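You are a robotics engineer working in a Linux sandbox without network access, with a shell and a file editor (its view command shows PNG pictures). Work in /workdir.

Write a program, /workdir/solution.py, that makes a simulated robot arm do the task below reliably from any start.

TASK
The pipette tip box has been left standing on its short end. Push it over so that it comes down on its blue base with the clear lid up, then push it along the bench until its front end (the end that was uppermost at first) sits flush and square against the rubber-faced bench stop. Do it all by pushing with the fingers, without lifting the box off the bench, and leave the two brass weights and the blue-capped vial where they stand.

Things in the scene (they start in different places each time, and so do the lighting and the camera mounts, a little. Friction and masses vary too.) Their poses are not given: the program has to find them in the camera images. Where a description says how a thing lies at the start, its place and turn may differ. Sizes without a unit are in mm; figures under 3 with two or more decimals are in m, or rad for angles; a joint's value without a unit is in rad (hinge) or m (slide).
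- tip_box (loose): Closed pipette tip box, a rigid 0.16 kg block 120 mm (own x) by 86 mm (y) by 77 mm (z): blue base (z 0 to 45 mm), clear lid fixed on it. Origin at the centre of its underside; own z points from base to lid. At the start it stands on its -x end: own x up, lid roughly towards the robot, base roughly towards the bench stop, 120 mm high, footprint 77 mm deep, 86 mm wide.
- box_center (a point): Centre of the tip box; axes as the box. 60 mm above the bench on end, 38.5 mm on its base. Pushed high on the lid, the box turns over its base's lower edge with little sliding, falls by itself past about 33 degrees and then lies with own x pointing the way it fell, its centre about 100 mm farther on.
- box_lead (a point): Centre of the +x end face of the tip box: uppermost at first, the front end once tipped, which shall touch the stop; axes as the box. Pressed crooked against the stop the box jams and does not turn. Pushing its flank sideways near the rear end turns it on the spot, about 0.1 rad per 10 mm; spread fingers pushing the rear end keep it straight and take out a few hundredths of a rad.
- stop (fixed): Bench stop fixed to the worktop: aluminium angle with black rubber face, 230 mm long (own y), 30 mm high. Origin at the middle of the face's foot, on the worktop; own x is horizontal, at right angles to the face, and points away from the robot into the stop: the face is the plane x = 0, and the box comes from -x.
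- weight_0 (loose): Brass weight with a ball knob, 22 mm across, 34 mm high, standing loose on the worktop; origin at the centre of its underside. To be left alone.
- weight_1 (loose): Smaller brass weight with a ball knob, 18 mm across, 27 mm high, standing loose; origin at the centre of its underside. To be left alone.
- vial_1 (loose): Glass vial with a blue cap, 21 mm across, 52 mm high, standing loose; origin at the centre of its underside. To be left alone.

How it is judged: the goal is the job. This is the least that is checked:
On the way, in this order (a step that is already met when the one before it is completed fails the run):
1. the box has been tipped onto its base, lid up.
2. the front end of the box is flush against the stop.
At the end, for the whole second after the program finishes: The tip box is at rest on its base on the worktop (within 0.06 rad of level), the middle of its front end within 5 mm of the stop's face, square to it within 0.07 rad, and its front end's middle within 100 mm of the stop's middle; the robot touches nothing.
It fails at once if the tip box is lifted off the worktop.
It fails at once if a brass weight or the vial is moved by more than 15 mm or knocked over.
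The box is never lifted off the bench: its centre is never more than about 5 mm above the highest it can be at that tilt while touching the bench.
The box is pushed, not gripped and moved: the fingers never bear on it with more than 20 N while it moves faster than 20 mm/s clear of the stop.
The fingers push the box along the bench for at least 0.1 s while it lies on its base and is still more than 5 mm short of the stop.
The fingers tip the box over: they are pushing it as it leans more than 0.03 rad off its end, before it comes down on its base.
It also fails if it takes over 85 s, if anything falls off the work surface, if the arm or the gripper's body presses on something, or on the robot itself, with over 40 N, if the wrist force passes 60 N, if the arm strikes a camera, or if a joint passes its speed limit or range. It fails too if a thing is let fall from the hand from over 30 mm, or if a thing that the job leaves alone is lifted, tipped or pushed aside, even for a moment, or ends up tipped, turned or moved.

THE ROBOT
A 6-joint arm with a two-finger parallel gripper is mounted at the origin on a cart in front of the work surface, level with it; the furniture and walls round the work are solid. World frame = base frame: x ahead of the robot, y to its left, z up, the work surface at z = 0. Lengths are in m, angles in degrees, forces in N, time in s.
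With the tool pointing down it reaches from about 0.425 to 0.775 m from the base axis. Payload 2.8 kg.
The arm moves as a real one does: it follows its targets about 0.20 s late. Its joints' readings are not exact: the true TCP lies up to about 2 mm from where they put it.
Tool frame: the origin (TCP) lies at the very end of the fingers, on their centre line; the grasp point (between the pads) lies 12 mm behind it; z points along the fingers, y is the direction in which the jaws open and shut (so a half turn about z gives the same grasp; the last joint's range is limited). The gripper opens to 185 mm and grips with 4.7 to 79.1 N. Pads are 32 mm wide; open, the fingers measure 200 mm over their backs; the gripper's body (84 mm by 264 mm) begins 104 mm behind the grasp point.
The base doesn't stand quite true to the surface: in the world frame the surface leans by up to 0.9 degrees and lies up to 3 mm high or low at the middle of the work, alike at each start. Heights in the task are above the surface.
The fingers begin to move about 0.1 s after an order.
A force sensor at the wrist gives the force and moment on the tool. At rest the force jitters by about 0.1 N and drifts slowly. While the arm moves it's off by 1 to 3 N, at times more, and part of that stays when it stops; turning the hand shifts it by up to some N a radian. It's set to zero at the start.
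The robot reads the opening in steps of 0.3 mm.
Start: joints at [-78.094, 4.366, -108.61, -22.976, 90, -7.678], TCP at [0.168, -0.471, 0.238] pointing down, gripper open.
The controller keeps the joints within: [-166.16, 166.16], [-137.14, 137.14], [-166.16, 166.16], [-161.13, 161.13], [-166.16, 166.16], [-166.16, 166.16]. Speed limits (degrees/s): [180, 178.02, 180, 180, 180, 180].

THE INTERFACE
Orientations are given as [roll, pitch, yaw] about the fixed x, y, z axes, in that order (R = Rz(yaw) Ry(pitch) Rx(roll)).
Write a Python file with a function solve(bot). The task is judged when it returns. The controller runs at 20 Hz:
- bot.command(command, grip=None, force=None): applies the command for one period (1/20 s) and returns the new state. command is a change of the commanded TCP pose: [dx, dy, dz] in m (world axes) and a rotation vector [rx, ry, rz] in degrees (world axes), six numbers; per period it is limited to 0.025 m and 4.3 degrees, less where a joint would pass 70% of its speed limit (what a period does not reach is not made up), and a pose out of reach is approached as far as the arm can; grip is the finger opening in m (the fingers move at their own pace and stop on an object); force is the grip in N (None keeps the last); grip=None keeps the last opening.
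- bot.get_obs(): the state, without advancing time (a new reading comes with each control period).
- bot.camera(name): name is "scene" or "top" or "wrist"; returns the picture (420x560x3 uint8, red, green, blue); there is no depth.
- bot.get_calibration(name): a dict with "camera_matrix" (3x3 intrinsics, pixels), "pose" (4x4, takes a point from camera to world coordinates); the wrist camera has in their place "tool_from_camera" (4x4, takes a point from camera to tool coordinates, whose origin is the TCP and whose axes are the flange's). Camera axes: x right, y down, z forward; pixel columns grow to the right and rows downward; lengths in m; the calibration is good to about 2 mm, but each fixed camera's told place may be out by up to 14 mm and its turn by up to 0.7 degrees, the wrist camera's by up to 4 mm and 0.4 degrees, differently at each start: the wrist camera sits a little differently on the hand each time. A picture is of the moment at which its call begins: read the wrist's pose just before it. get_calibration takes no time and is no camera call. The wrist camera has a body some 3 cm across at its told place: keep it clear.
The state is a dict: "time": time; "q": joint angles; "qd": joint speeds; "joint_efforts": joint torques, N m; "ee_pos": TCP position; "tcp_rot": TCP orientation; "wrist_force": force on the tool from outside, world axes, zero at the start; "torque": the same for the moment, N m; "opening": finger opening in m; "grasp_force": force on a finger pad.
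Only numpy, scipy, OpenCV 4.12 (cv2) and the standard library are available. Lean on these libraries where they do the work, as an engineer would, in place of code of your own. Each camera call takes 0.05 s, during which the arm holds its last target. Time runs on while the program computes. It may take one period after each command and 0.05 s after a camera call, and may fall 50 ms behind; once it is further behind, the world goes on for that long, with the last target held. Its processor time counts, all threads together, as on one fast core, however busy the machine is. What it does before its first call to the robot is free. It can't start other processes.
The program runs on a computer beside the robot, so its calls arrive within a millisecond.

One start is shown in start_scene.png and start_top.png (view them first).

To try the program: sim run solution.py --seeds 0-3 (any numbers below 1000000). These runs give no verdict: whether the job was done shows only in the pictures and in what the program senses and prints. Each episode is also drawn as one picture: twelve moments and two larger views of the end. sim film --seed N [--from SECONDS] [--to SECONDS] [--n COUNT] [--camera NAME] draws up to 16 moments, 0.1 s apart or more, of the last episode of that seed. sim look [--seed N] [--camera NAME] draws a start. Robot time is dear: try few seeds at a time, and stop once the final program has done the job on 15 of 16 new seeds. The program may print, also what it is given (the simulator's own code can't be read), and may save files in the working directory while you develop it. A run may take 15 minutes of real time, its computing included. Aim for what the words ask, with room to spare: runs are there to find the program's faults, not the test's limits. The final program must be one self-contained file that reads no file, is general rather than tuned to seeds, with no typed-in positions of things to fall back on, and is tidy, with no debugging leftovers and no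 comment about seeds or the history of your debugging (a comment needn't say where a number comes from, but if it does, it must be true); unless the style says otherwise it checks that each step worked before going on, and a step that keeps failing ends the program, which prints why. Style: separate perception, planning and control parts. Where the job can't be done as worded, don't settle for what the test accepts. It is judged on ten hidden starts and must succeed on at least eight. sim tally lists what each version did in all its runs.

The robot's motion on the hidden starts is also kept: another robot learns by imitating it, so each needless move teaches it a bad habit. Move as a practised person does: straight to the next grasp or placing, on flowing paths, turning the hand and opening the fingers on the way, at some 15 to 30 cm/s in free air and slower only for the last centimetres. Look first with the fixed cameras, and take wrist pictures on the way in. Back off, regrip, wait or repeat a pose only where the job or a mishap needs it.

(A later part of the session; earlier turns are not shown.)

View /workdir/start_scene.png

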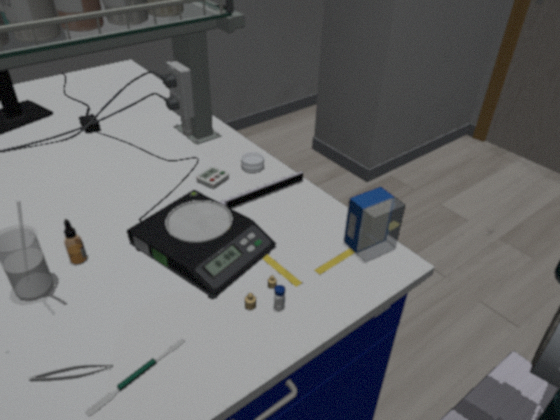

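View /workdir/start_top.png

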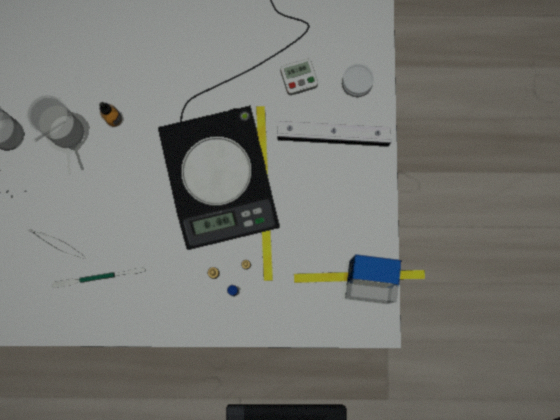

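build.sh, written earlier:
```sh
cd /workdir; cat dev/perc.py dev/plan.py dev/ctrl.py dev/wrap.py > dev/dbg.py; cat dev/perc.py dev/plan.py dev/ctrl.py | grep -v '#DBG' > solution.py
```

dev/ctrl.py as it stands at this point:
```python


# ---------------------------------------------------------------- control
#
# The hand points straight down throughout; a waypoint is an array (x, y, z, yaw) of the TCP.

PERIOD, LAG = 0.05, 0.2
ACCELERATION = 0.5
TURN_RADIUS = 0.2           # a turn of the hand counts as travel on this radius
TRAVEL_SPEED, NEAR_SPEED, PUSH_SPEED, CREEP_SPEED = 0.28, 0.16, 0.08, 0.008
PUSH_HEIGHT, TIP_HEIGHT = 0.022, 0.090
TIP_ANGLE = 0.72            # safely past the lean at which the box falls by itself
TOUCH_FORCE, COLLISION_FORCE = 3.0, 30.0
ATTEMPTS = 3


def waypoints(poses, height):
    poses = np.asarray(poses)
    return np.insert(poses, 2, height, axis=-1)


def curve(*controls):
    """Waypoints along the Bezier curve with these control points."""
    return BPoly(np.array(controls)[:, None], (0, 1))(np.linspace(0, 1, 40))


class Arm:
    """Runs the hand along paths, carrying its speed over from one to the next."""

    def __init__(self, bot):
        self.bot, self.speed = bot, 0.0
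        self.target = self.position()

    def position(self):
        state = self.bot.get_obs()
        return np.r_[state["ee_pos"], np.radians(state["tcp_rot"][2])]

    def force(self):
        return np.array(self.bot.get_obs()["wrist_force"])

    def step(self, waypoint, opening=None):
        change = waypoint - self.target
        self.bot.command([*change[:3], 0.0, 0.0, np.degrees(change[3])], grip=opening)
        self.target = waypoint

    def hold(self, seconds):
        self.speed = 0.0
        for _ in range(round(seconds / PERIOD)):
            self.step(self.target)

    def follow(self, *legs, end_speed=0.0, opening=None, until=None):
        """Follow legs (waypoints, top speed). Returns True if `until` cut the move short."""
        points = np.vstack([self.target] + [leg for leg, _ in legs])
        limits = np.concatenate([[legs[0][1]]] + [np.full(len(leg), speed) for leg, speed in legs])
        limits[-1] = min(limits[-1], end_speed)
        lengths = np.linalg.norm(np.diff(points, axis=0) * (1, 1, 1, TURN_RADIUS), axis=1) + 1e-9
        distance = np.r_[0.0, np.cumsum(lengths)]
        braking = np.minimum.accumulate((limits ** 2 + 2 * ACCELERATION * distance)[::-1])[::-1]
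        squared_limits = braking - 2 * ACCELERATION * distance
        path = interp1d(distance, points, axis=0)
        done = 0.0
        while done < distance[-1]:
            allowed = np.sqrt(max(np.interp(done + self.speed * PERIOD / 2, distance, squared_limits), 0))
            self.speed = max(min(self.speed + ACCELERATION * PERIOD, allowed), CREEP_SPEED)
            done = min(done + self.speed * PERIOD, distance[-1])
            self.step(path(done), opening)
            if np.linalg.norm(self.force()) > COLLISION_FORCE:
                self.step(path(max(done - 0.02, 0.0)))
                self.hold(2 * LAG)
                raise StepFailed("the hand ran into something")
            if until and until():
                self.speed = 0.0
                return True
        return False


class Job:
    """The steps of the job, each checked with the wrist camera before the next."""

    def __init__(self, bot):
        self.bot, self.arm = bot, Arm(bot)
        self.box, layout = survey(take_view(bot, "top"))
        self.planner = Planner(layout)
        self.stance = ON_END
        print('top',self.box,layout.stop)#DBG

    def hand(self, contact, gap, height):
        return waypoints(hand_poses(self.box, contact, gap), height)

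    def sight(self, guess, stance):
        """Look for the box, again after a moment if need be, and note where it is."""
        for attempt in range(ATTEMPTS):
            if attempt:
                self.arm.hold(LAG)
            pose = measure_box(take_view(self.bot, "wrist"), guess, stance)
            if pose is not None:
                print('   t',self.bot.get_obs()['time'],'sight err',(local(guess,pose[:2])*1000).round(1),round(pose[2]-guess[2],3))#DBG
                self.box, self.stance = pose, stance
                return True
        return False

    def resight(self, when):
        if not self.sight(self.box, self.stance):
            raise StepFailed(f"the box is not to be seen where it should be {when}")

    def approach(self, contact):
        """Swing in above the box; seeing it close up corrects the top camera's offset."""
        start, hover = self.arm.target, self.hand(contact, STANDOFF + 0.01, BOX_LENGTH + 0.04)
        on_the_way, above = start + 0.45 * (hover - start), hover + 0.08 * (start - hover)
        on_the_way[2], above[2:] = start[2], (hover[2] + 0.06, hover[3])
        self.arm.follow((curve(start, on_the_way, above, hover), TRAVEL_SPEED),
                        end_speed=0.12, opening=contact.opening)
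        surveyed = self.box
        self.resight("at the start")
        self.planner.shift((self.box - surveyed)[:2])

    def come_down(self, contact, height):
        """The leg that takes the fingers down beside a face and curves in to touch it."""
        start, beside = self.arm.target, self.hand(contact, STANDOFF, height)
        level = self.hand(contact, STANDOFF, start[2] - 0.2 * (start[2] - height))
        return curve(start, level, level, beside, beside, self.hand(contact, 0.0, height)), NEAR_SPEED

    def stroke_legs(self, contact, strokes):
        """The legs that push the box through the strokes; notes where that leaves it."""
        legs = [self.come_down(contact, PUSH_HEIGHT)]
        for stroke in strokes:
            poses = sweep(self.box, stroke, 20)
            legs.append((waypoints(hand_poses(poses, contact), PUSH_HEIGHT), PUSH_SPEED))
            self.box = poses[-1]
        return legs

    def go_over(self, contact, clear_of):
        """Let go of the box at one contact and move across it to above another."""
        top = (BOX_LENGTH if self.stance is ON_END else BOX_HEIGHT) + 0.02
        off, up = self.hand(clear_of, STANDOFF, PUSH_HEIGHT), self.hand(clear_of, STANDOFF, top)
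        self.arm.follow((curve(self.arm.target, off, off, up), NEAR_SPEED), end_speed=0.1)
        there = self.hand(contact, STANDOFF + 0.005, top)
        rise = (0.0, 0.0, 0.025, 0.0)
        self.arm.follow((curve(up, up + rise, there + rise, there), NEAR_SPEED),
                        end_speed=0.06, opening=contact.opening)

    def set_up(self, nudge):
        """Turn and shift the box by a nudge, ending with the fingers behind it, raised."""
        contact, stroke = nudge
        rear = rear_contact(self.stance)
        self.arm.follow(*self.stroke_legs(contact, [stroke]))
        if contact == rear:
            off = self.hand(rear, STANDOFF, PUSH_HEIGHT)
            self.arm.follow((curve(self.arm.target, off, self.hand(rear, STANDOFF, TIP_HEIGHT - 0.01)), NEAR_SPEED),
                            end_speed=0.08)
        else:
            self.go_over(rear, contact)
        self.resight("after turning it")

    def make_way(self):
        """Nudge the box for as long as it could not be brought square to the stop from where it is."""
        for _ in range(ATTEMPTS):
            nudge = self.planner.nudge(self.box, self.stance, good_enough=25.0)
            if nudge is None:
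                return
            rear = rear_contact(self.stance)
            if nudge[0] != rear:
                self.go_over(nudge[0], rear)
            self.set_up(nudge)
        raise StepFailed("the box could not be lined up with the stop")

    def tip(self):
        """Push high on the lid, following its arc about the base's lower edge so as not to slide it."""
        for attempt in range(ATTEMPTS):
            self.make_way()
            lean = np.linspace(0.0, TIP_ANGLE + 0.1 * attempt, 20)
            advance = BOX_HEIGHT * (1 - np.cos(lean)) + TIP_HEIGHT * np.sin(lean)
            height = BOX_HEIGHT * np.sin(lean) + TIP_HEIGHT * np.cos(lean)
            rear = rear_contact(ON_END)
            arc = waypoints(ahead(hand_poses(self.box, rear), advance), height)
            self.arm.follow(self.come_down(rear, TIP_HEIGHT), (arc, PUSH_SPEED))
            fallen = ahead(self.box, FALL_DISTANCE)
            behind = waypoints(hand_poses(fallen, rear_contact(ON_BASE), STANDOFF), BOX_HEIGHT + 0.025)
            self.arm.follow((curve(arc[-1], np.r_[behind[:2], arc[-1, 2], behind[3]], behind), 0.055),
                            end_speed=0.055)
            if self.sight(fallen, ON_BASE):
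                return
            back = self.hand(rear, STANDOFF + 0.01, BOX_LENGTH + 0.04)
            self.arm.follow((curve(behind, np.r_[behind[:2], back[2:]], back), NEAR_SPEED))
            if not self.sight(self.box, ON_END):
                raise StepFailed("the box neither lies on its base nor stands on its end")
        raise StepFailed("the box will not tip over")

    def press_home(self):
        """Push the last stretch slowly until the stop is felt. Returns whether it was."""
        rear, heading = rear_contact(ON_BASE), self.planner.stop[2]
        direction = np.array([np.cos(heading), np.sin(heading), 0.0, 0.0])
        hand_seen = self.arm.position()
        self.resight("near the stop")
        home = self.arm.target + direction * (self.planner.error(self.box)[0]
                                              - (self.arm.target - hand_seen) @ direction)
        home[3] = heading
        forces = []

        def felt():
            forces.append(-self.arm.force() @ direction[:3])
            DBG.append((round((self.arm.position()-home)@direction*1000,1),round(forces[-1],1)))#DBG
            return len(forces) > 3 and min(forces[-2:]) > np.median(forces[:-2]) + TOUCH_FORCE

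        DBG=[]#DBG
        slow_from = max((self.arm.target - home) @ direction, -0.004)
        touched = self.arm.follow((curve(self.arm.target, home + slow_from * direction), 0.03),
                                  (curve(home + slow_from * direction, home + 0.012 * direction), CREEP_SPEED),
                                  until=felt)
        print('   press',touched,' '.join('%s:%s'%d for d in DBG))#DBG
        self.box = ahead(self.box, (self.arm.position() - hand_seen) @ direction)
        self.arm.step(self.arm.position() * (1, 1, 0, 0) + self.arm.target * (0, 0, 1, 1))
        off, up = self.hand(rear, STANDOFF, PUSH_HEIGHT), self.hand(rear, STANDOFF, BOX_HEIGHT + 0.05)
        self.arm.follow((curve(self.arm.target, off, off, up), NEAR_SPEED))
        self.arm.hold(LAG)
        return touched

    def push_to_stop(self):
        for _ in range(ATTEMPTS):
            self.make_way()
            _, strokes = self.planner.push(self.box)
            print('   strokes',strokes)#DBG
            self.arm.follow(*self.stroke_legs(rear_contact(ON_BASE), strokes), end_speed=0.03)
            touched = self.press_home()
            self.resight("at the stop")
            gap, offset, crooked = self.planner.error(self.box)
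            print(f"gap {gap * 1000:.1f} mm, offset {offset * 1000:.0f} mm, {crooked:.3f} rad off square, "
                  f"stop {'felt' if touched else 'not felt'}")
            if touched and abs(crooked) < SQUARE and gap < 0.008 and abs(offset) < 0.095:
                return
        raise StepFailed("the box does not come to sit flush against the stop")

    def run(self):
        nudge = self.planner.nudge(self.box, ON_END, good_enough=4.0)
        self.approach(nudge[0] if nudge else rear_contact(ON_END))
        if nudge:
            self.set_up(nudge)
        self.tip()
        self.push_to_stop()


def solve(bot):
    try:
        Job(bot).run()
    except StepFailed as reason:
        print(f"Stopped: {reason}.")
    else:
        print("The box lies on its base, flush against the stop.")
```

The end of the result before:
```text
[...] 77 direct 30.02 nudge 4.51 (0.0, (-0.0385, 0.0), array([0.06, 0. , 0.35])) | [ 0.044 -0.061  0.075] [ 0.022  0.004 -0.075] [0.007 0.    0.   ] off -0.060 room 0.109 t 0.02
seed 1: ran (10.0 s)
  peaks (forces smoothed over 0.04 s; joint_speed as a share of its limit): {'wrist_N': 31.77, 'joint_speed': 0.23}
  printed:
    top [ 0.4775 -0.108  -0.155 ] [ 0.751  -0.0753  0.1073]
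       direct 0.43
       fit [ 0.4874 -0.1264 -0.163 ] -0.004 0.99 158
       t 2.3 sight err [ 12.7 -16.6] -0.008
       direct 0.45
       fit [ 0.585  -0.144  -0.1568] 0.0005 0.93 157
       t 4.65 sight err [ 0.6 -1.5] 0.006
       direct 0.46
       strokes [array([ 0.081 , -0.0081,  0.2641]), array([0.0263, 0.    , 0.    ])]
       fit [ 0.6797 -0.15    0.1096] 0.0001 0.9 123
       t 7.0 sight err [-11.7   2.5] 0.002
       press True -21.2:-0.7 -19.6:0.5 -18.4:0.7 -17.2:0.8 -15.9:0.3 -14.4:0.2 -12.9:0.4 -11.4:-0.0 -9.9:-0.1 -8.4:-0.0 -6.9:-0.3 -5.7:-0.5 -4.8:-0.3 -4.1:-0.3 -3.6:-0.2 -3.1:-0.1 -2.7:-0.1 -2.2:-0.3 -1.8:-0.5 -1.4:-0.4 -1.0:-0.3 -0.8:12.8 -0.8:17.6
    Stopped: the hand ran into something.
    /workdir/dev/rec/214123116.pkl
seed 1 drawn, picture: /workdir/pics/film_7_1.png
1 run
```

```bash
cd /workdir; cat > dev/tr.py <<'E'
import pickle,sys,numpy as np
np.set_printoptions(precision=1,suppress=True,linewidth=200)
log,pics=pickle.load(open(sys.argv[1],'rb'));a,b=map(float,sys.argv[2:4])
p=log[0][1]['ee_pos']
for c,o in log:
    if a<=o['time']<=b: print('%.2f'%o['time'],np.array(c[:3])*1000,round(c[5],1),o['ee_pos']*1000,'v %.0f'%(np.linalg.norm(o['ee_pos']-p)*20000),o['wrist_force'])
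    p=o['ee_pos']
E
python3 dev/tr.py dev/rec/214123116.pkl 1.8 9
```

View /workdir/pics/film_7_1.png

```text
1.80 [ 6.5 10.3 -3.6] 1.7 [ 340.7 -196.7  217.2] v 248 [0.7 3.3 1.5]
1.85 [ 6.4 10.3 -4. ] 1.6 [ 347.3 -186.3  214.8] v 250 [1.9 3.1 2.2]
1.90 [ 6.4 10.2 -4.7] 1.6 [ 353.8 -176.   211.9] v 252 [1.6 3.3 1.2]
1.95 [ 5.9  9.4 -5. ] 1.4 [ 360.3 -165.7  208.6] v 253 [ 2.4  3.6 -0.2]
2.00 [ 5.2  8.3 -5.3] 1.1 [ 366.8 -155.5  204.9] v 253 [ 1.5  3.4 -0.1]
2.05 [ 4.5  7.1 -5.5] 0.9 [ 373.1 -145.6  200.7] v 249 [1.5 3.6 0.6]
2.10 [ 3.7  5.9 -5.7] 0.6 [ 379.  -136.1  196.1] v 241 [1.7 3.8 0.2]
2.15 [ 2.9  4.6 -5.7] 0.4 [ 384.4 -127.4  191.2] v 227 [ 2.   4.9 -0. ]
2.20 [ 2.1  3.4 -5.4] 0.1 [ 389.1 -119.6  186. ] v 212 [ 2.5  4.6 -0.6]
2.25 [ 0.4  0.6 -1. ] 0.0 [ 393.2 -112.8  180.5] v 192 [ 2.9  4.4 -0.3]
2.35 [ 4.6 -4.5 -3.3] -0.1 [ 398.  -102.8  170.2] v 302 [ 1.8  4.7 -0.6]
2.40 [ 4.9 -4.7 -4.2] -0.1 [ 399.7 -100.3  166.9] v 90 [ 1.1  4.5 -0.1]
2.45 [ 4.1 -4.  -5.5] -0.1 [ 402.3 -100.   164.6] v 70 [1.1 4.2 0.5]
2.50 [ 2.8 -2.7 -7. ] -0.1 [ 405.3 -101.2  161.6] v 87 [1.4 3.7 1. ]
2.55 [ 1.7 -1.6 -7.7] -0.0 [ 408.4 -102.5  157.4] v 109 [1.2 4.5 0.1]
2.60 [ 1.  -0.9 -7.9] -0.0 [ 412.1 -104.5  152.6] v 127 [0.9 4.2 0.2]
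2.65 [ 0.8 -0.6 -7.9] -0.0 [ 416.3 -107.1  147.8] v 138 [2.2 3.6 1.3]
2.70 [ 0.7 -0.4 -8. ] -0.0 [ 419.5 -109.3  141.8] v 143 [2.1 2.7 1.4]
2.75 [ 1.  -0.3 -7.9] -0.0 [ 421.5 -110.8  134.7] v 150 [1.8 3.  1.3]
2.80 [ 1.9 -0.4 -6.7] -0.0 [ 422.8 -111.8  127. ] v 158 [1.4 3.1 1. ]
2.85 [ 4.  -0.7 -3.6] -0.0 [ 423.8 -112.5  119.1] v 159 [1.7 3.3 0.1]
2.90 [ 4.3 -0.7 -0.3] -0.0 [ 424.8 -112.9  111.5] v 154 [ 0.8  3.9 -0.4]
2.95 [ 3.  -0.5  2.5] 0.0 [ 426.1 -113.5  104.8] v 137 [ 0.3  3.4 -0.9]
3.00 [ 3.1 -0.5  2.4] 0.0 [ 427.3 -114.    99.3] v 112 [ 1.3  3.3 -0.7]
3.05 [ 3.2 -0.5  2.3] 0.0 [ 427.9 -114.2   95.4] v 80 [ 0.5  3.4 -2.3]
3.10 [ 3.3 -0.5  2.2] 0.0 [ 430.7 -115.4   94.6] v 62 [ 0.3  3.7 -2. ]
3.15 [ 3.4 -0.6  2.1] 0.0 [ 435.7 -117.2   96.7] v 115 [-0.2  4.   1.4]
3.20 [ 3.4 -0.6  2. ] 0.0 [ 440.3 -118.6   99. ] v 107 [0.7 4.2 0.8]
3.25 [ 3.5 -0.6  1.9] 0.0 [ 444.3 -119.7  101.2] v 93 [0.4 4.6 0.9]
3.30 [ 3.5 -0.6  1.8] 0.0 [ 447.9 -120.5  103.1] v 84 [-0.1  4.2  1.4]
3.35 [ 3.6 -0.6  1.6] 0.0 [ 451.4 -121.1  104.8] v 79 [-0.5  3.6  1.4]
3.40 [ 3.7 -0.6  1.5] 0.0 [ 454.8 -121.7  106.4] v 76 [0.2 3.6 1.8]
3.45 [ 3.7 -0.6  1.4] 0.0 [ 458.2 -122.3  107.9] v 76 [0.1 4.  1.9]
3.50 [ 3.7 -0.6  1.2] 0.0 [ 461.7 -122.9  109.3] v 76 [0.  3.9 1.3]
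3.55 [ 3.8 -0.6  1.1] 0.0 [ 465.3 -123.4  110.7] v 76 [0.4 3.9 1.1]
3.60 [ 3.8 -0.6  1. ] 0.0 [ 468.9 -124.   111.9] v 78 [0.6 3.5 0.6]
3.65 [ 3.9 -0.6  0.9] 0.0 [ 472.5 -124.6  113.1] v 78 [0.7 3.6 0.5]
3.70 [ 3.9 -0.6  0.7] 0.0 [ 476.2 -125.1  114.2] v 77 [0.8 3.3 0.5]
3.75 [ 3.9 -0.6  0.6] 0.0 [ 480.  -125.7  115.2] v 78 [1.7 3.7 0.7]
3.80 [ 3.9 -0.6  0.5] 0.0 [ 483.7 -126.3  116. ] v 78 [1.5 3.5 0.6]
3.85 [ 3.9 -0.6  0.3] 0.0 [ 487.5 -126.9  116.8] v 78 [ 1.5  3.7 -0. ]
3.90 [ 3.7 -0.6  0.2] 0.0 [ 491.4 -127.5  117.4] v 79 [0.9 3.6 0. ]
3.95 [ 2.9 -0.5  0.1] 0.0 [ 495.3 -128.2  118. ] v 79 [ 0.8  3.3 -0.9]
4.00 [ 1.5 -0.3  0. ] 0.0 [ 499.  -128.8  118.4] v 77 [ 1.4  3.7 -0.3]
4.05 [ 0.6 -0.1  0. ] 0.0 [ 502.6 -129.3  118.7] v 72 [1.8 3.9 0.2]
4.10 [ 0.3 -0.1  0. ] 0.0 [ 505.4 -129.8  118.8] v 59 [ 1.7  3.5 -0.1]
4.15 [-1.6  0.3 -0.1] 0.0 [ 507.6 -130.2  118.9] v 43 [2.  3.3 0.2]
4.20 [-2.7  0.4 -0.5] 0.0 [ 508.8 -130.4  118.9] v 26 [1.9 3.2 0. ]
4.25 [-2.5  0.4 -1. ] -0.0 [ 509.2 -130.4  118.9] v 7 [ 1.5  3.3 -0.1]
4.30 [-2.2  0.4 -1.6] 0.0 [ 509.2 -130.4  118.9] v 0 [1.5 3.5 0.2]
4.35 [-1.7  0.3 -2.1] 0.0 [ 508.4 -130.1  118.3] v 22 [1.9 3.4 0.1]
4.40 [-1.2  0.2 -2.5] 0.0 [ 506.8 -129.5  117. ] v 43 [1.7 3.4 0.6]
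4.45 [-0.8  0.1 -2.6] 0.0 [ 504.8 -128.7  115.5] v 53 [1.4 3.3 0.4]
4.50 [-0.4  0.1 -2.7] 0.0 [ 502.8 -127.9  113.7] v 54 [1.4 3.7 0. ]
4.55 [-0.2  0.  -2.7] 0.0 [ 501.4 -127.3  112.4] v 40 [ 1.7  3.7 -0.2]
4.60 [-0.   0.  -0.7] -0.0 [ 500.7 -127.2  111.5] v 24 [1.6 3.6 0.7]
4.70 [ 0.1 -0.5 -4. ] 0.1 [ 499.4 -127.4  107.8] v 77 [ 1.5  3.2 -0.4]
4.75 [ 0.1 -0.6 -5.2] 0.1 [ 499.  -127.7  105.9] v 40 [1.5 3.8 0.3]
4.80 [ 0.1 -0.4 -6.5] 0.1 [ 499.1 -128.2  103.9] v 42 [1.5 3.7 0.9]
4.85 [ 0.1 -0.3 -7.7] 0.0 [ 499.3 -128.8  101. ] v 59 [1.8 3.6 1.1]
4.90 [ 0.1 -0.2 -8. ] 0.0 [ 499.5 -129.4   96.8] v 85 [1.3 3.6 0.9]
4.95 [ 0.1 -0.1 -8. ] 0.0 [ 499.6 -129.9   91.4] v 109 [1.  2.9 0.6]
5.00 [ 0.2 -0.1 -8. ] 0.0 [ 499.5 -130.2   84.9] v 130 [1.  3.1 1. ]
5.05 [ 0.3 -0.1 -8. ] 0.0 [ 499.5 -130.4   77.7] v 144 [0.7 3.3 0.3]
5.10 [ 0.6 -0.1 -8. ] 0.0 [ 499.4 -130.5   70.1] v 152 [1.4 3.9 0.1]
5.15 [ 1.1 -0.2 -7.8] 0.0 [ 499.5 -130.7   62.2] v 156 [1.4 3.2 0.5]
5.20 [ 2.2 -0.4 -6.2] 0.0 [ 499.7 -130.8   54.4] v 158 [1.1 3.7 0.2]
5.25 [ 4.4 -0.7 -2.6] 0.0 [ 500.  -130.9   46.4] v 159 [ 1.1  4.  -1. ]
5.30 [ 3.8 -0.9 -0.1] 0.2 [ 500.6 -131.1   38.9] v 151 [1.9 2.9 0.3]
5.35 [ 3.  -1.6  0. ] 0.6 [ 500.3 -131.    31.6] v 147 [ 0.8  2.9 -1. ]
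5.40 [ 3.  -1.5  0. ] 0.6 [ 500.6 -131.1   25.9] v 113 [ 0.2  3.5 -2.2]
5.45 [ 3.  -1.5  0. ] 0.6 [ 503.1 -132.2   23.1] v 79 [ 0.9  3.8 -1.6]
5.50 [ 3.1 -1.5  0. ] 0.6 [ 507.5 -133.9   22.6] v 96 [ 1.   3.3 -0.8]
5.55 [ 3.1 -1.5  0. ] 0.6 [ 512.9 -136.1   23.6] v 118 [1.8 3.  0.4]
5.60 [ 3.1 -1.4  0. ] 0.6 [ 517.4 -138.    24.2] v 97 [ 1.   4.  -0.4]
5.65 [ 3.1 -1.4  0. ] 0.6 [ 520.8 -139.4   24.3] v 75 [ 1.   3.7 -0.9]
5.70 [ 3.1 -1.4  0. ] 0.6 [ 524.  -140.6   24.1] v 68 [ 0.2  3.5 -0.7]
5.75 [ 3.1 -1.3  0. ] 0.6 [ 527.1 -141.9   24. ] v 68 [-0.8  4.9  1.3]
5.80 [ 3.2 -1.3  0. ] 0.6 [ 530.3 -143.2   23.8] v 68 [-0.6  4.1  1.4]
5.85 [ 3.2 -1.3  0. ] 0.6 [ 533.3 -144.5   23.7] v 67 [-0.8  4.1  1.5]
5.90 [ 3.2 -1.2  0. ] 0.6 [ 536.4 -145.7   23.5] v 66 [-1.1  4.4  1.5]
5.95 [ 3.2 -1.2  0. ] 0.6 [ 539.5 -146.9   23.4] v 67 [-1.3  4.3  1.2]
6.00 [ 3.2 -1.2  0. ] 0.6 [ 542.6 -148.2   23.2] v 67 [-1.4  3.6  1.9]
6.05 [ 3.2 -1.1  0. ] 0.6 [ 545.7 -149.4   23.1] v 67 [-0.5  3.9  2. ]
6.10 [ 3.2 -1.1  0. ] 0.6 [ 548.8 -150.7   23. ] v 67 [-0.9  4.5  1.6]
6.15 [ 3.2 -1.1  0. ] 0.6 [ 552.  -151.9   22.9] v 68 [-0.7  4.4  1.5]
6.20 [ 3.2 -1.   0. ] 0.6 [ 555.2 -153.    22.9] v 68 [-1.2  4.7  1.8]
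6.25 [ 3.3 -1.   0. ] 0.6 [ 558.4 -153.9   22.8] v 67 [-0.9  4.7  2. ]
6.30 [ 3.3 -1.   0. ] 0.6 [ 561.7 -154.9   22.8] v 68 [-0.7  4.2  1.4]
6.35 [ 3.3 -0.9  0. ] 0.6 [ 564.9 -155.9   22.8] v 68 [-1.3  4.1  1.3]
6.40 [ 3.3 -0.9  0. ] 0.6 [ 568.2 -156.9   22.8] v 68 [-1.   4.8  2. ]
6.45 [ 3.3 -0.8  0. ] 0.6 [ 571.4 -157.8   22.8] v 68 [-0.7  4.2  1.5]
6.50 [ 3.3 -0.8  0. ] 0.6 [ 574.7 -158.7   22.8] v 68 [-0.9  4.   1.5]
6.55 [ 3.4 -0.7  0. ] 0.5 [ 578.  -159.6   22.8] v 68 [-1.1  4.9  2. ]
6.60 [4.  0.4 0. ] 0.0 [ 581.3 -160.5   22.8] v 68 [-1.1  4.4  1.3]
6.65 [4.  0.4 0. ] 0.0 [ 584.6 -161.2   22.7] v 68 [-1.2  3.9  1.6]
6.70 [4.  0.4 0. ] 0.0 [ 588.1 -161.7   22.7] v 71 [-2.1  3.2  2.2]
6.75 [4.  0.4 0. ] 0.0 [ 591.8 -161.8   22.7] v 74 [-0.8  4.1  1.7]
6.80 [4.  0.4 0. ] 0.0 [ 595.6 -161.8   22.8] v 76 [-1.3  4.4  0.8]
6.85 [3.4 0.4 0. ] 0.0 [ 599.5 -161.5   22.8] v 78 [-1.   4.4  1.2]
6.90 [2.  0.2 0. ] 0.0 [ 603.4 -161.2   22.8] v 78 [-0.8  4.   1.1]
6.95 [0.4 0.  0. ] 0.0 [ 607.2 -160.9   22.8] v 76 [-1.   4.5  1.2]
7.05 [1.5 0.2 0. ] 0.0 [ 612.7 -160.2   22.8] v 112 [0.2 4.2 0.8]
7.10 [1.5 0.2 0. ] 0.0 [ 614.3 -160.    22.8] v 31 [-0.9  4.3  1.7]
7.15 [1.5 0.2 0. ] 0.0 [ 615.4 -159.9   22.7] v 24 [-1.2  4.6  1.7]
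7.20 [1.5 0.2 0. ] -0.0 [ 616.6 -159.7   22.7] v 25 [-1.2  4.3  1.1]
7.25 [1.5 0.2 0. ] 0.0 [ 618.  -159.6   22.7] v 26 [-0.7  4.2  0.7]
7.30 [1.5 0.2 0. ] 0.0 [ 619.4 -159.4   22.7] v 29 [-0.6  3.9  0.4]
7.35 [1.5 0.2 0. ] -0.0 [ 620.9 -159.3   22.7] v 30 [-0.9  4.   0.7]
7.40 [1.5 0.2 0. ] 0.0 [ 622.4 -159.2   22.7] v 30 [-0.4  4.   0.6]
7.45 [1.4 0.2 0. ] 0.0 [ 623.9 -159.    22.7] v 31 [-0.3  4.3  0.8]
7.50 [0.4 0.  0. ] 0.0 [ 625.4 -158.9   22.7] v 30 [-0.4  4.2  0.9]
7.55 [0.4 0.  0. ] 0.0 [ 626.9 -158.7   22.7] v 29 [-0.2  4.1  0.1]
7.60 [ 0.4  0.  -0. ] -0.0 [ 628.1 -158.6   22.7] v 24 [0.  4.3 0.2]
7.65 [0.4 0.  0. ] 0.0 [ 629.  -158.5   22.7] v 18 [-0.2  4.   0.5]
7.70 [0.4 0.  0. ] 0.0 [ 629.6 -158.4   22.7] v 13 [-0.2  4.1  0.5]
7.75 [0.4 0.  0. ] 0.0 [ 630.2 -158.3   22.7] v 11 [-0.3  3.9  0.7]
7.80 [0.4 0.  0. ] 0.0 [ 630.7 -158.3   22.7] v 9 [-0.4  4.2  0.7]
7.85 [0.4 0.  0. ] 0.0 [ 631.1 -158.2   22.8] v 9 [-0.3  4.5  0.2]
7.90 [0.4 0.  0. ] 0.0 [ 631.5 -158.2   22.8] v 9 [-0.2  4.2  0.2]
7.95 [0.4 0.  0. ] 0.0 [ 632.  -158.1   22.7] v 8 [0.1 4.2 0.2]
8.00 [0.4 0.  0. ] 0.0 [ 632.4 -158.1   22.7] v 8 [-0.1  4.3  0.2]
8.05 [0.4 0.  0. ] 0.0 [ 632.8 -158.    22.7] v 8 [-0.2  4.5 -0.1]
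8.10 [0.4 0.  0. ] 0.0 [ 632.9 -158.1   22.7] v 4 [-13.3   4.3  10.1]
8.15 [0.4 0.  0. ] 0.0 [ 632.9 -158.2   22.6] v 1 [-18.2   5.   13.1]
8.20 [-2.1 -0.8  0. ] 0.0 [ 632.9 -158.2   22.7] v 1 [-23.4   6.8  16.8]
8.25 [-1.2  0.1  0. ] 0.0 [ 632.9 -158.2   22.6] v 1 [-24.8   7.1  18.1]
8.30 [ 1.2 -0.1 -0. ] -0.0 [ 632.9 -158.2   22.6] v 1 [-24.8   7.2  18.3]
8.35 [0. 0. 0.] 0.0 [ 632.9 -158.2   22.6] v 0 [-24.8   7.2  18.2]
8.40 [0. 0. 0.] 0.0 [ 632.9 -158.2   22.6] v 1 [-24.7   7.2  18.2]
8.45 [0. 0. 0.] 0.0 [ 632.9 -158.2   22.6] v 1 [-24.7   7.3  18.2]
8.50 [0. 0. 0.] 0.0 [ 632.9 -158.2   22.6] v 1 [-24.6   7.2  18.3]
8.55 [0. 0. 0.] 0.0 [ 632.9 -158.2   22.6] v 0 [-24.8   7.3  18.3]
8.60 [0. 0. 0.] 0.0 [ 632.9 -158.2   22.6] v 1 [-24.9   7.3  18.2]
8.65 [0. 0. 0.] 0.0 [ 632.9 -158.2   22.7] v 1 [-24.8   7.2  18.2]
8.70 [0. 0. 0.] 0.0 [ 632.9 -158.2   22.6] v 1 [-24.9   7.2  18.3]
```

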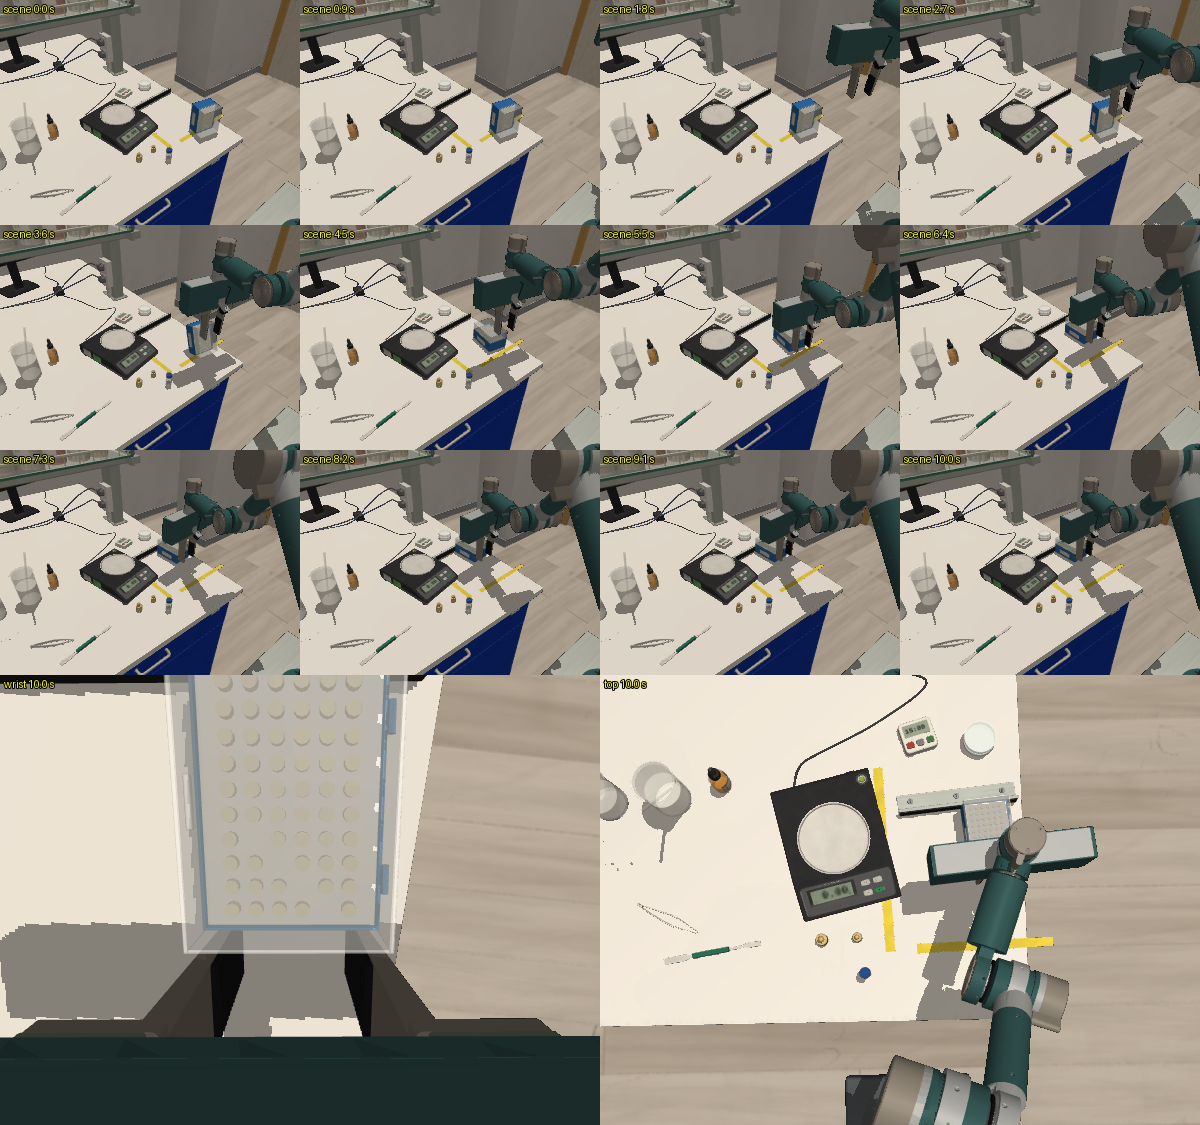

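```bash
cd /workdir; python3 - <<'E'
s=open('dev/ctrl.py').read()
def rep(a,b):
    global s
    assert s.count(a)==1,a
    s=s.replace(a,b)
rep("0.28, 0.16, 0.08, 0.008","0.28, 0.16, 0.08, 0.004")
rep("3.0, 30.0","2.5, 35.0")
rep('''        self.target = self.position()
''','''        self.target, self.direction = self.position(), np.zeros(4)
''')
rep('''        self.target = waypoint
''','''        self.target, self.direction = waypoint, change / (np.linalg.norm(change * METRIC) + 1e-9)
''')
rep("TURN_RADIUS = 0.2           # a turn of the hand counts as travel on this radius","METRIC = (1, 1, 1, 0.2)     # a turn of the hand counts as travel on a radius of 0.2 m")
a=s.index("    def follow(");b=s.index("class Job")
s=s[:a]+'''    def follow(self, *legs, end_speed=0.0, opening=None, until=None):
        """Follow legs (waypoints, top speed). Returns True if `until` cut the move short."""
        path, speed_limit, length = time_path(self.target, legs, end_speed)
        done = 0.0
        while done < length:
            allowed = speed_limit(done + self.speed * PERIOD / 2)
            self.speed = max(min(self.speed + ACCELERATION * PERIOD, allowed), CREEP_SPEED)
            done += self.speed * PERIOD
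            if done > length and end_speed:
                break
            self.step(path(min(done, length)), opening)
            self.guard()
            if until and until():
                self.speed = 0.0
                return True
        return False

    def guard(self):
        force = self.force()
        if np.linalg.norm(force) > COLLISION_FORCE:
            self.step(self.position() + np.r_[0.005 * force / np.linalg.norm(force), 0.0])
            self.hold(2 * LAG)
            raise StepFailed("the hand ran into something")


'''+s[b:]
rep('''class Arm:''','''def time_path(start, legs, end_speed):
    """Waypoint and speed limit as functions of distance, easing into bends and the end; and length."""
    points = np.vstack([start] + [leg for leg, _ in legs])
    limits = np.concatenate([[legs[0][1]]] + [np.full(len(leg), speed) for leg, speed in legs])
    distinct = np.r_[True, np.abs(np.diff(points, axis=0)).max(1) > 1e-9]
    points, limits = points[distinct], limits[distinct]
    steps = np.diff(points, axis=0) * METRIC
    lengths = np.linalg.norm(steps, axis=1)
    curvature = np.linalg.norm(np.diff(steps / lengths[:, None], axis=0), axis=1) / lengths[1:]
    limits[1:-1] = np.minimum(limits[1:-1], np.maximum(np.sqrt(ACCELERATION / (curvature + 1e-6)), BEND_SPEED))
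    limits[-1] = min(limits[-1], end_speed)
    distance = np.r_[0.0, np.cumsum(lengths)]
    braking = 2 * ACCELERATION * distance
    squared = np.maximum(np.minimum.accumulate((limits ** 2 + braking)[::-1])[::-1] - braking, 0.0)
    return interp1d(distance, points, axis=0), lambda d: np.sqrt(np.interp(d, distance, squared)), distance[-1]


class Arm:''')
rep("TRAVEL_SPEED, NEAR_SPEED, PUSH_SPEED, CREEP_SPEED = 0.28, 0.16, 0.08, 0.004","TRAVEL_SPEED, NEAR_SPEED, PUSH_SPEED, BEND_SPEED, CREEP_SPEED = 0.28, 0.18, 0.08, 0.06, 0.004")
a=s.index("    def approach(");b=s.index("    def make_way(")
s=s[:a]+'''    def clear_height(self):
        return (BOX_LENGTH if self.stance is ON_END else BOX_HEIGHT) + 0.015

    def approach(self, contact):
        """Swing in towards the box; seeing it close up corrects the top camera's offset."""
        start, lookout = self.arm.target, self.hand(contact, STANDOFF, self.clear_height() + 0.06)
        lookout[:2] += 0.09 * (start - lookout)[:2]
        early, late = start + 0.4 * (lookout - start), start + 0.8 * (lookout - start)
        early[2], late[2:] = start[2], (lookout[2] + 0.035, lookout[3])
        self.arm.follow((curve(start, early, late, lookout), TRAVEL_SPEED),
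                        end_speed=NEAR_SPEED, opening=contact.opening)
        surveyed = self.box
        self.resight("at the start")
        self.planner.shift((self.box - surveyed)[:2])

    def come_down(self, contact, height):
        """The legs that take the fingers down beside a face and curve in to touch it."""
        start, legs = self.arm.target, []
        if start[2] > self.clear_height() + 0.02:
            above = self.hand(contact, STANDOFF, self.clear_height())
            lead = 0.4 * (start[2] - above[2])
            legs.append((curve(start, start + lead * self.arm.direction, above + lead * UP, above), NEAR_SPEED))
            start = above
        level = self.hand(contact, STANDOFF, start[2] - 0.3 * (start[2] - height))
        beside, touching = self.hand(contact, STANDOFF, height), self.hand(contact, 0.0, height)
        return legs + [(curve(start, level, beside, touching), NEAR_SPEED)]

    def stroke_legs(self, contact, strokes):
        """The legs that push the box through the strokes; notes where that leaves it."""
        legs = self.come_down(contact, PUSH_HEIGHT)
        for stroke in strokes:
            poses = sweep(self.box, stroke, 20)
            legs.append((waypoints(hand_poses(poses, contact), PUSH_HEIGHT), PUSH_SPEED))
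            self.box = poses[-1]
        return legs

    def rise(self, contact, height, end_speed):
        """Draw the fingers off a face and straight up."""
        off = self.hand(contact, STANDOFF, self.arm.target[2])
        self.arm.follow((curve(self.arm.target, off, off, self.hand(contact, STANDOFF, height)), NEAR_SPEED),
                        end_speed=end_speed)

    def cross_over(self, old, new):
        """Leave one contact and pass over the box to above another."""
        self.rise(old, self.clear_height() + 0.005, end_speed=0.1)
        here, there = self.arm.target, self.hand(new, STANDOFF, self.clear_height() + 0.005)
        self.arm.follow((curve(here, here + 0.025 * UP, there + 0.025 * UP, there), 0.1),
                        end_speed=0.1, opening=new.opening)

    def set_up(self, nudge):
        """Turn and shift the box by a nudge, ending with the fingers raised behind it."""
        contact, stroke = nudge
        rear = rear_contact(self.stance)
        self.arm.follow(*self.stroke_legs(contact, [stroke]))
        if contact == rear:
            self.rise(rear, TIP_HEIGHT - 0.015, end_speed=0.1)
        else:
            self.cross_over(contact, rear)
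        self.resight("after turning it")

'''+s[b:]
rep("self.go_over(nudge[0], rear)","self.cross_over(rear, nudge[0])")
rep("ATTEMPTS = 3\n","ATTEMPTS = 3\nUP = np.array([0.0, 0.0, 1.0, 0.0])\n")
rep("self.arm.follow(self.come_down(rear, TIP_HEIGHT)","self.arm.follow(*self.come_down(rear, TIP_HEIGHT)")
rep("curve(behind, np.r_[behind[:2], back[2:]], back)","curve(self.arm.target, np.r_[behind[:2], back[2:]], back)")
a=s.index("        slow_from =");b=s.index("        print('   press'")
s=s[:a]+'''        short = (home - self.arm.target) @ direction
        legs = [(np.array([home - direction * (gap + d) for d in (1e-4, 0.0)]), speed)
                for gap, speed in ((0.007, 0.04), (0.003, 0.012), (-0.012, CREEP_SPEED)) if gap + 1e-4 < short]
        touched = self.arm.follow(*legs, until=felt)
'''+s[b:]
rep('''        legs = [(np.array([home - direction * (gap + d) for d in (1e-4, 0.0)]), speed)
                for gap, speed in ((0.007, 0.04), (0.003, 0.012), (-0.012, CREEP_SPEED)) if gap + 1e-4 < short]
''','''        gaps = np.linspace(short, min(short, 0.0) - 0.012, 40)[1:]
        speeds = np.interp(gaps, (0.003, 0.012), (CREEP_SPEED, 0.04))
        legs = [([home - gap * direction], speed) for gap, speed in zip(gaps, speeds)]
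''')
rep('''        off, up = self.hand(rear, STANDOFF, PUSH_HEIGHT), self.hand(rear, STANDOFF, BOX_HEIGHT + 0.05)
        self.arm.follow((curve(self.arm.target, off, off, up), NEAR_SPEED))
''','''        self.rise(rear, self.clear_height() + 0.02, end_speed=0.0)
''')
rep("strokes), end_speed=0.03)","strokes), end_speed=0.05)")
open('dev/ctrl.py','w').write(s)
E
sh dev/build.sh; sim run dev/dbg.py --seeds 0;sim run dev/dbg.py --seeds 7; sim run dev/dbg.py --seeds 33
```

```text
seed 0: ran (15.22 s, 0.07 s of it while the program computed)
  peaks (forces smoothed over 0.04 s; joint_speed as a share of its limit): {'wrist_N': 17.79, 'joint_speed': 0.23}
  printed:
    top [ 0.4923 -0.0216  0.3255] [ 0.7751 -0.0905 -0.1241]
       direct inf
       nudge 5.6 (-1.6, (0.02, 0.043), array([ 0.009, -0.045, -0.4  ]))
       fit [ 0.4842 -0.0247  0.3341] -0.0042 0.97 157
       t 2.625 sight err [-8.7 -0.4] 0.009
       fit [ 0.4985 -0.0676 -0.0665] -0.0018 1.0 157
       t 7.225 sight err [-0.5  0.2] -0.001
       direct 0.08
       fit [ 0.5986 -0.0757 -0.0664] 0.0008 0.93 158
       t 9.425 sight err [ 1.8 -1.4] 0.0
       direct 0.08
       strokes [array([ 0.0284,  0.0028, -0.0577]), array([0.066, 0.   , 0.   ])]
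       fit [ 0.6753 -0.0809 -0.1225] 0.0 0.9 122
       t 11.375 sight err [-17.5   0.7] 0.002
       press True -25.0:5.0 -22.2:5.8 -20.0:6.3 -18.1:6.3 -16.2:6.6 -14.2:6.0 -12.4:5.7 -10.7:5.9 -9.2:6.2 -7.9:6.2 -6.9:5.9 -6.0:6.0 -5.3:6.2 -4.7:6.1 -4.2:6.0 -3.8:6.2 -3.5:6.4 -3.1:6.4 -2.8:6.5 -2.6:6.5 -2.4:6.5 -2.2:6.6 -2.0:6.4 -1.9:12.5 -1.8:15.7
       fit [ 0.707  -0.0848 -0.1215] 0.0012 0.93 157
       t 13.925 sight err [1.3 0. ] 0.001
    gap 0.6 mm, offset 1 mm, 0.003 rad off square, stop felt
    The box lies on its base, flush against the stop.
    /workdir/dev/rec/214194413.pkl
seed 0 drawn, picture: /workdir/pics/film_8_0.png
1 run
seed 7: ran (14.92 s, 0.07 s of it while the program computed)
  peaks (forces smoothed over 0.04 s; joint_speed as a share of its limit): {'wrist_N': 14.28, 'joint_speed': 0.23}
  printed:
    top [ 0.4809 -0.036   0.2978] [ 0.7849 -0.0788 -0.0579]
       direct inf
       nudge 5.48 (-1.6, (0.02, 0.043), array([ 0.  , -0.03, -0.2 ]))
       fit [ 0.4775 -0.0368  0.2969] -0.0041 1.0 158
       t 2.5667 sight err [-3.5  0.3] -0.001
       fit [ 0.4853 -0.0639  0.1067] -0.0026 1.0 157
       t 6.5667 sight err [2.2 2.1] 0.01
       direct 0.22
       fit [ 0.5853 -0.055   0.1091] -0.0002 0.92 158
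       t 8.7667 sight err [ 1.9 -1.8] 0.002
       direct 0.19
       strokes [array([ 0.0619,  0.0062, -0.167 ]), array([0.0611, 0.    , 0.    ])]
       fit [ 0.6913 -0.0491 -0.0568] -0.0003 0.9 122
       t 11.1667 sight err [-16.8   0.8] 0.001
       press True -24.1:2.9 -21.1:3.3 -18.9:3.1 -16.9:3.6 -14.9:3.3 -13.0:2.7 -11.3:2.9 -9.7:3.0 -8.4:2.7 -7.3:2.9 -6.4:2.8 -5.6:2.7 -5.0:2.8 -4.4:2.9 -4.0:2.5 -3.6:2.6 -3.3:2.7 -3.0:2.7 -2.8:2.6 -2.6:2.5 -2.3:2.4 -2.2:5.7 -2.1:10.5
       fit [ 0.7218 -0.0511 -0.0549] -0.0001 0.92 158
       t 13.6167 sight err [ 0.9 -0.3] 0.002
    gap 1.2 mm, offset 25 mm, 0.003 rad off square, stop felt
    The box lies on its base, flush against the stop.
    /workdir/dev/rec/214206242.pkl
seed 7 drawn, picture: /workdir/pics/film_9_7.png
1 run
seed 33: ran (9.2 s)
  peaks (forces smoothed over 0.04 s; joint_speed as a share of its limit): {'wrist_N': 37.0, 'joint_speed': 0.27}
  printed:
    top [ 0.4596 -0.1349 -0.001 ] [ 0.7483 -0.0864 -0.0619]
       direct 0.39
       fit [ 0.4692 -0.136   0.0111] -0.0074 0.99 157
       t 2.0 sight err [ 9.6 -1.2] 0.012
       direct 0.37
       fit [ 0.5718 -0.1404  0.0112] -0.0005 0.92 158
       t 4.6 sight err [ 4.1 -5.5] 0.0
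       direct 0.43
       strokes [array([ 0.0812,  0.0162, -0.0731]), array([0.0269, 0.    , 0.    ])]
       fit [ 0.6664 -0.1275 -0.0666] -0.0004 0.89 122
       t 6.7 sight err [-13.8  -0.5] -0.005
       press True -21.1:0.5 -18.1:1.6 -15.7:1.8 -13.7:2.3 -12.0:1.3 -10.4:1.4 -9.0:1.4 -7.7:1.7 -6.8:1.6 -5.9:1.4 -5.3:3.0 -5.1:23.1 -5.1:27.1
    Stopped: the hand ran into something.
    /workdir/dev/rec/214218452.pkl
seed 33 drawn, picture: /workdir/pics/film_10_33.png
1 run
```

View /workdir/pics/film_8_0.png

```bash
cd /workdir; cat > dev/show.py <<'E'
import pickle,sys,numpy as np,cv2
R=[]
for f in sys.argv[1:]:
    log,pics=pickle.load(open(f,'rb'));L=[p[3][:,:,::-1] for p in pics][-5:];L+=[L[0]*0]*(5-len(L));R.append(np.hstack(L))
cv2.imwrite('dev/a.png',cv2.resize(np.vstack(R),None,fx=.7,fy=.7,interpolation=cv2.INTER_AREA))
E
python3 dev/show.py dev/rec/*.pkl
```

View /workdir/dev/a.png

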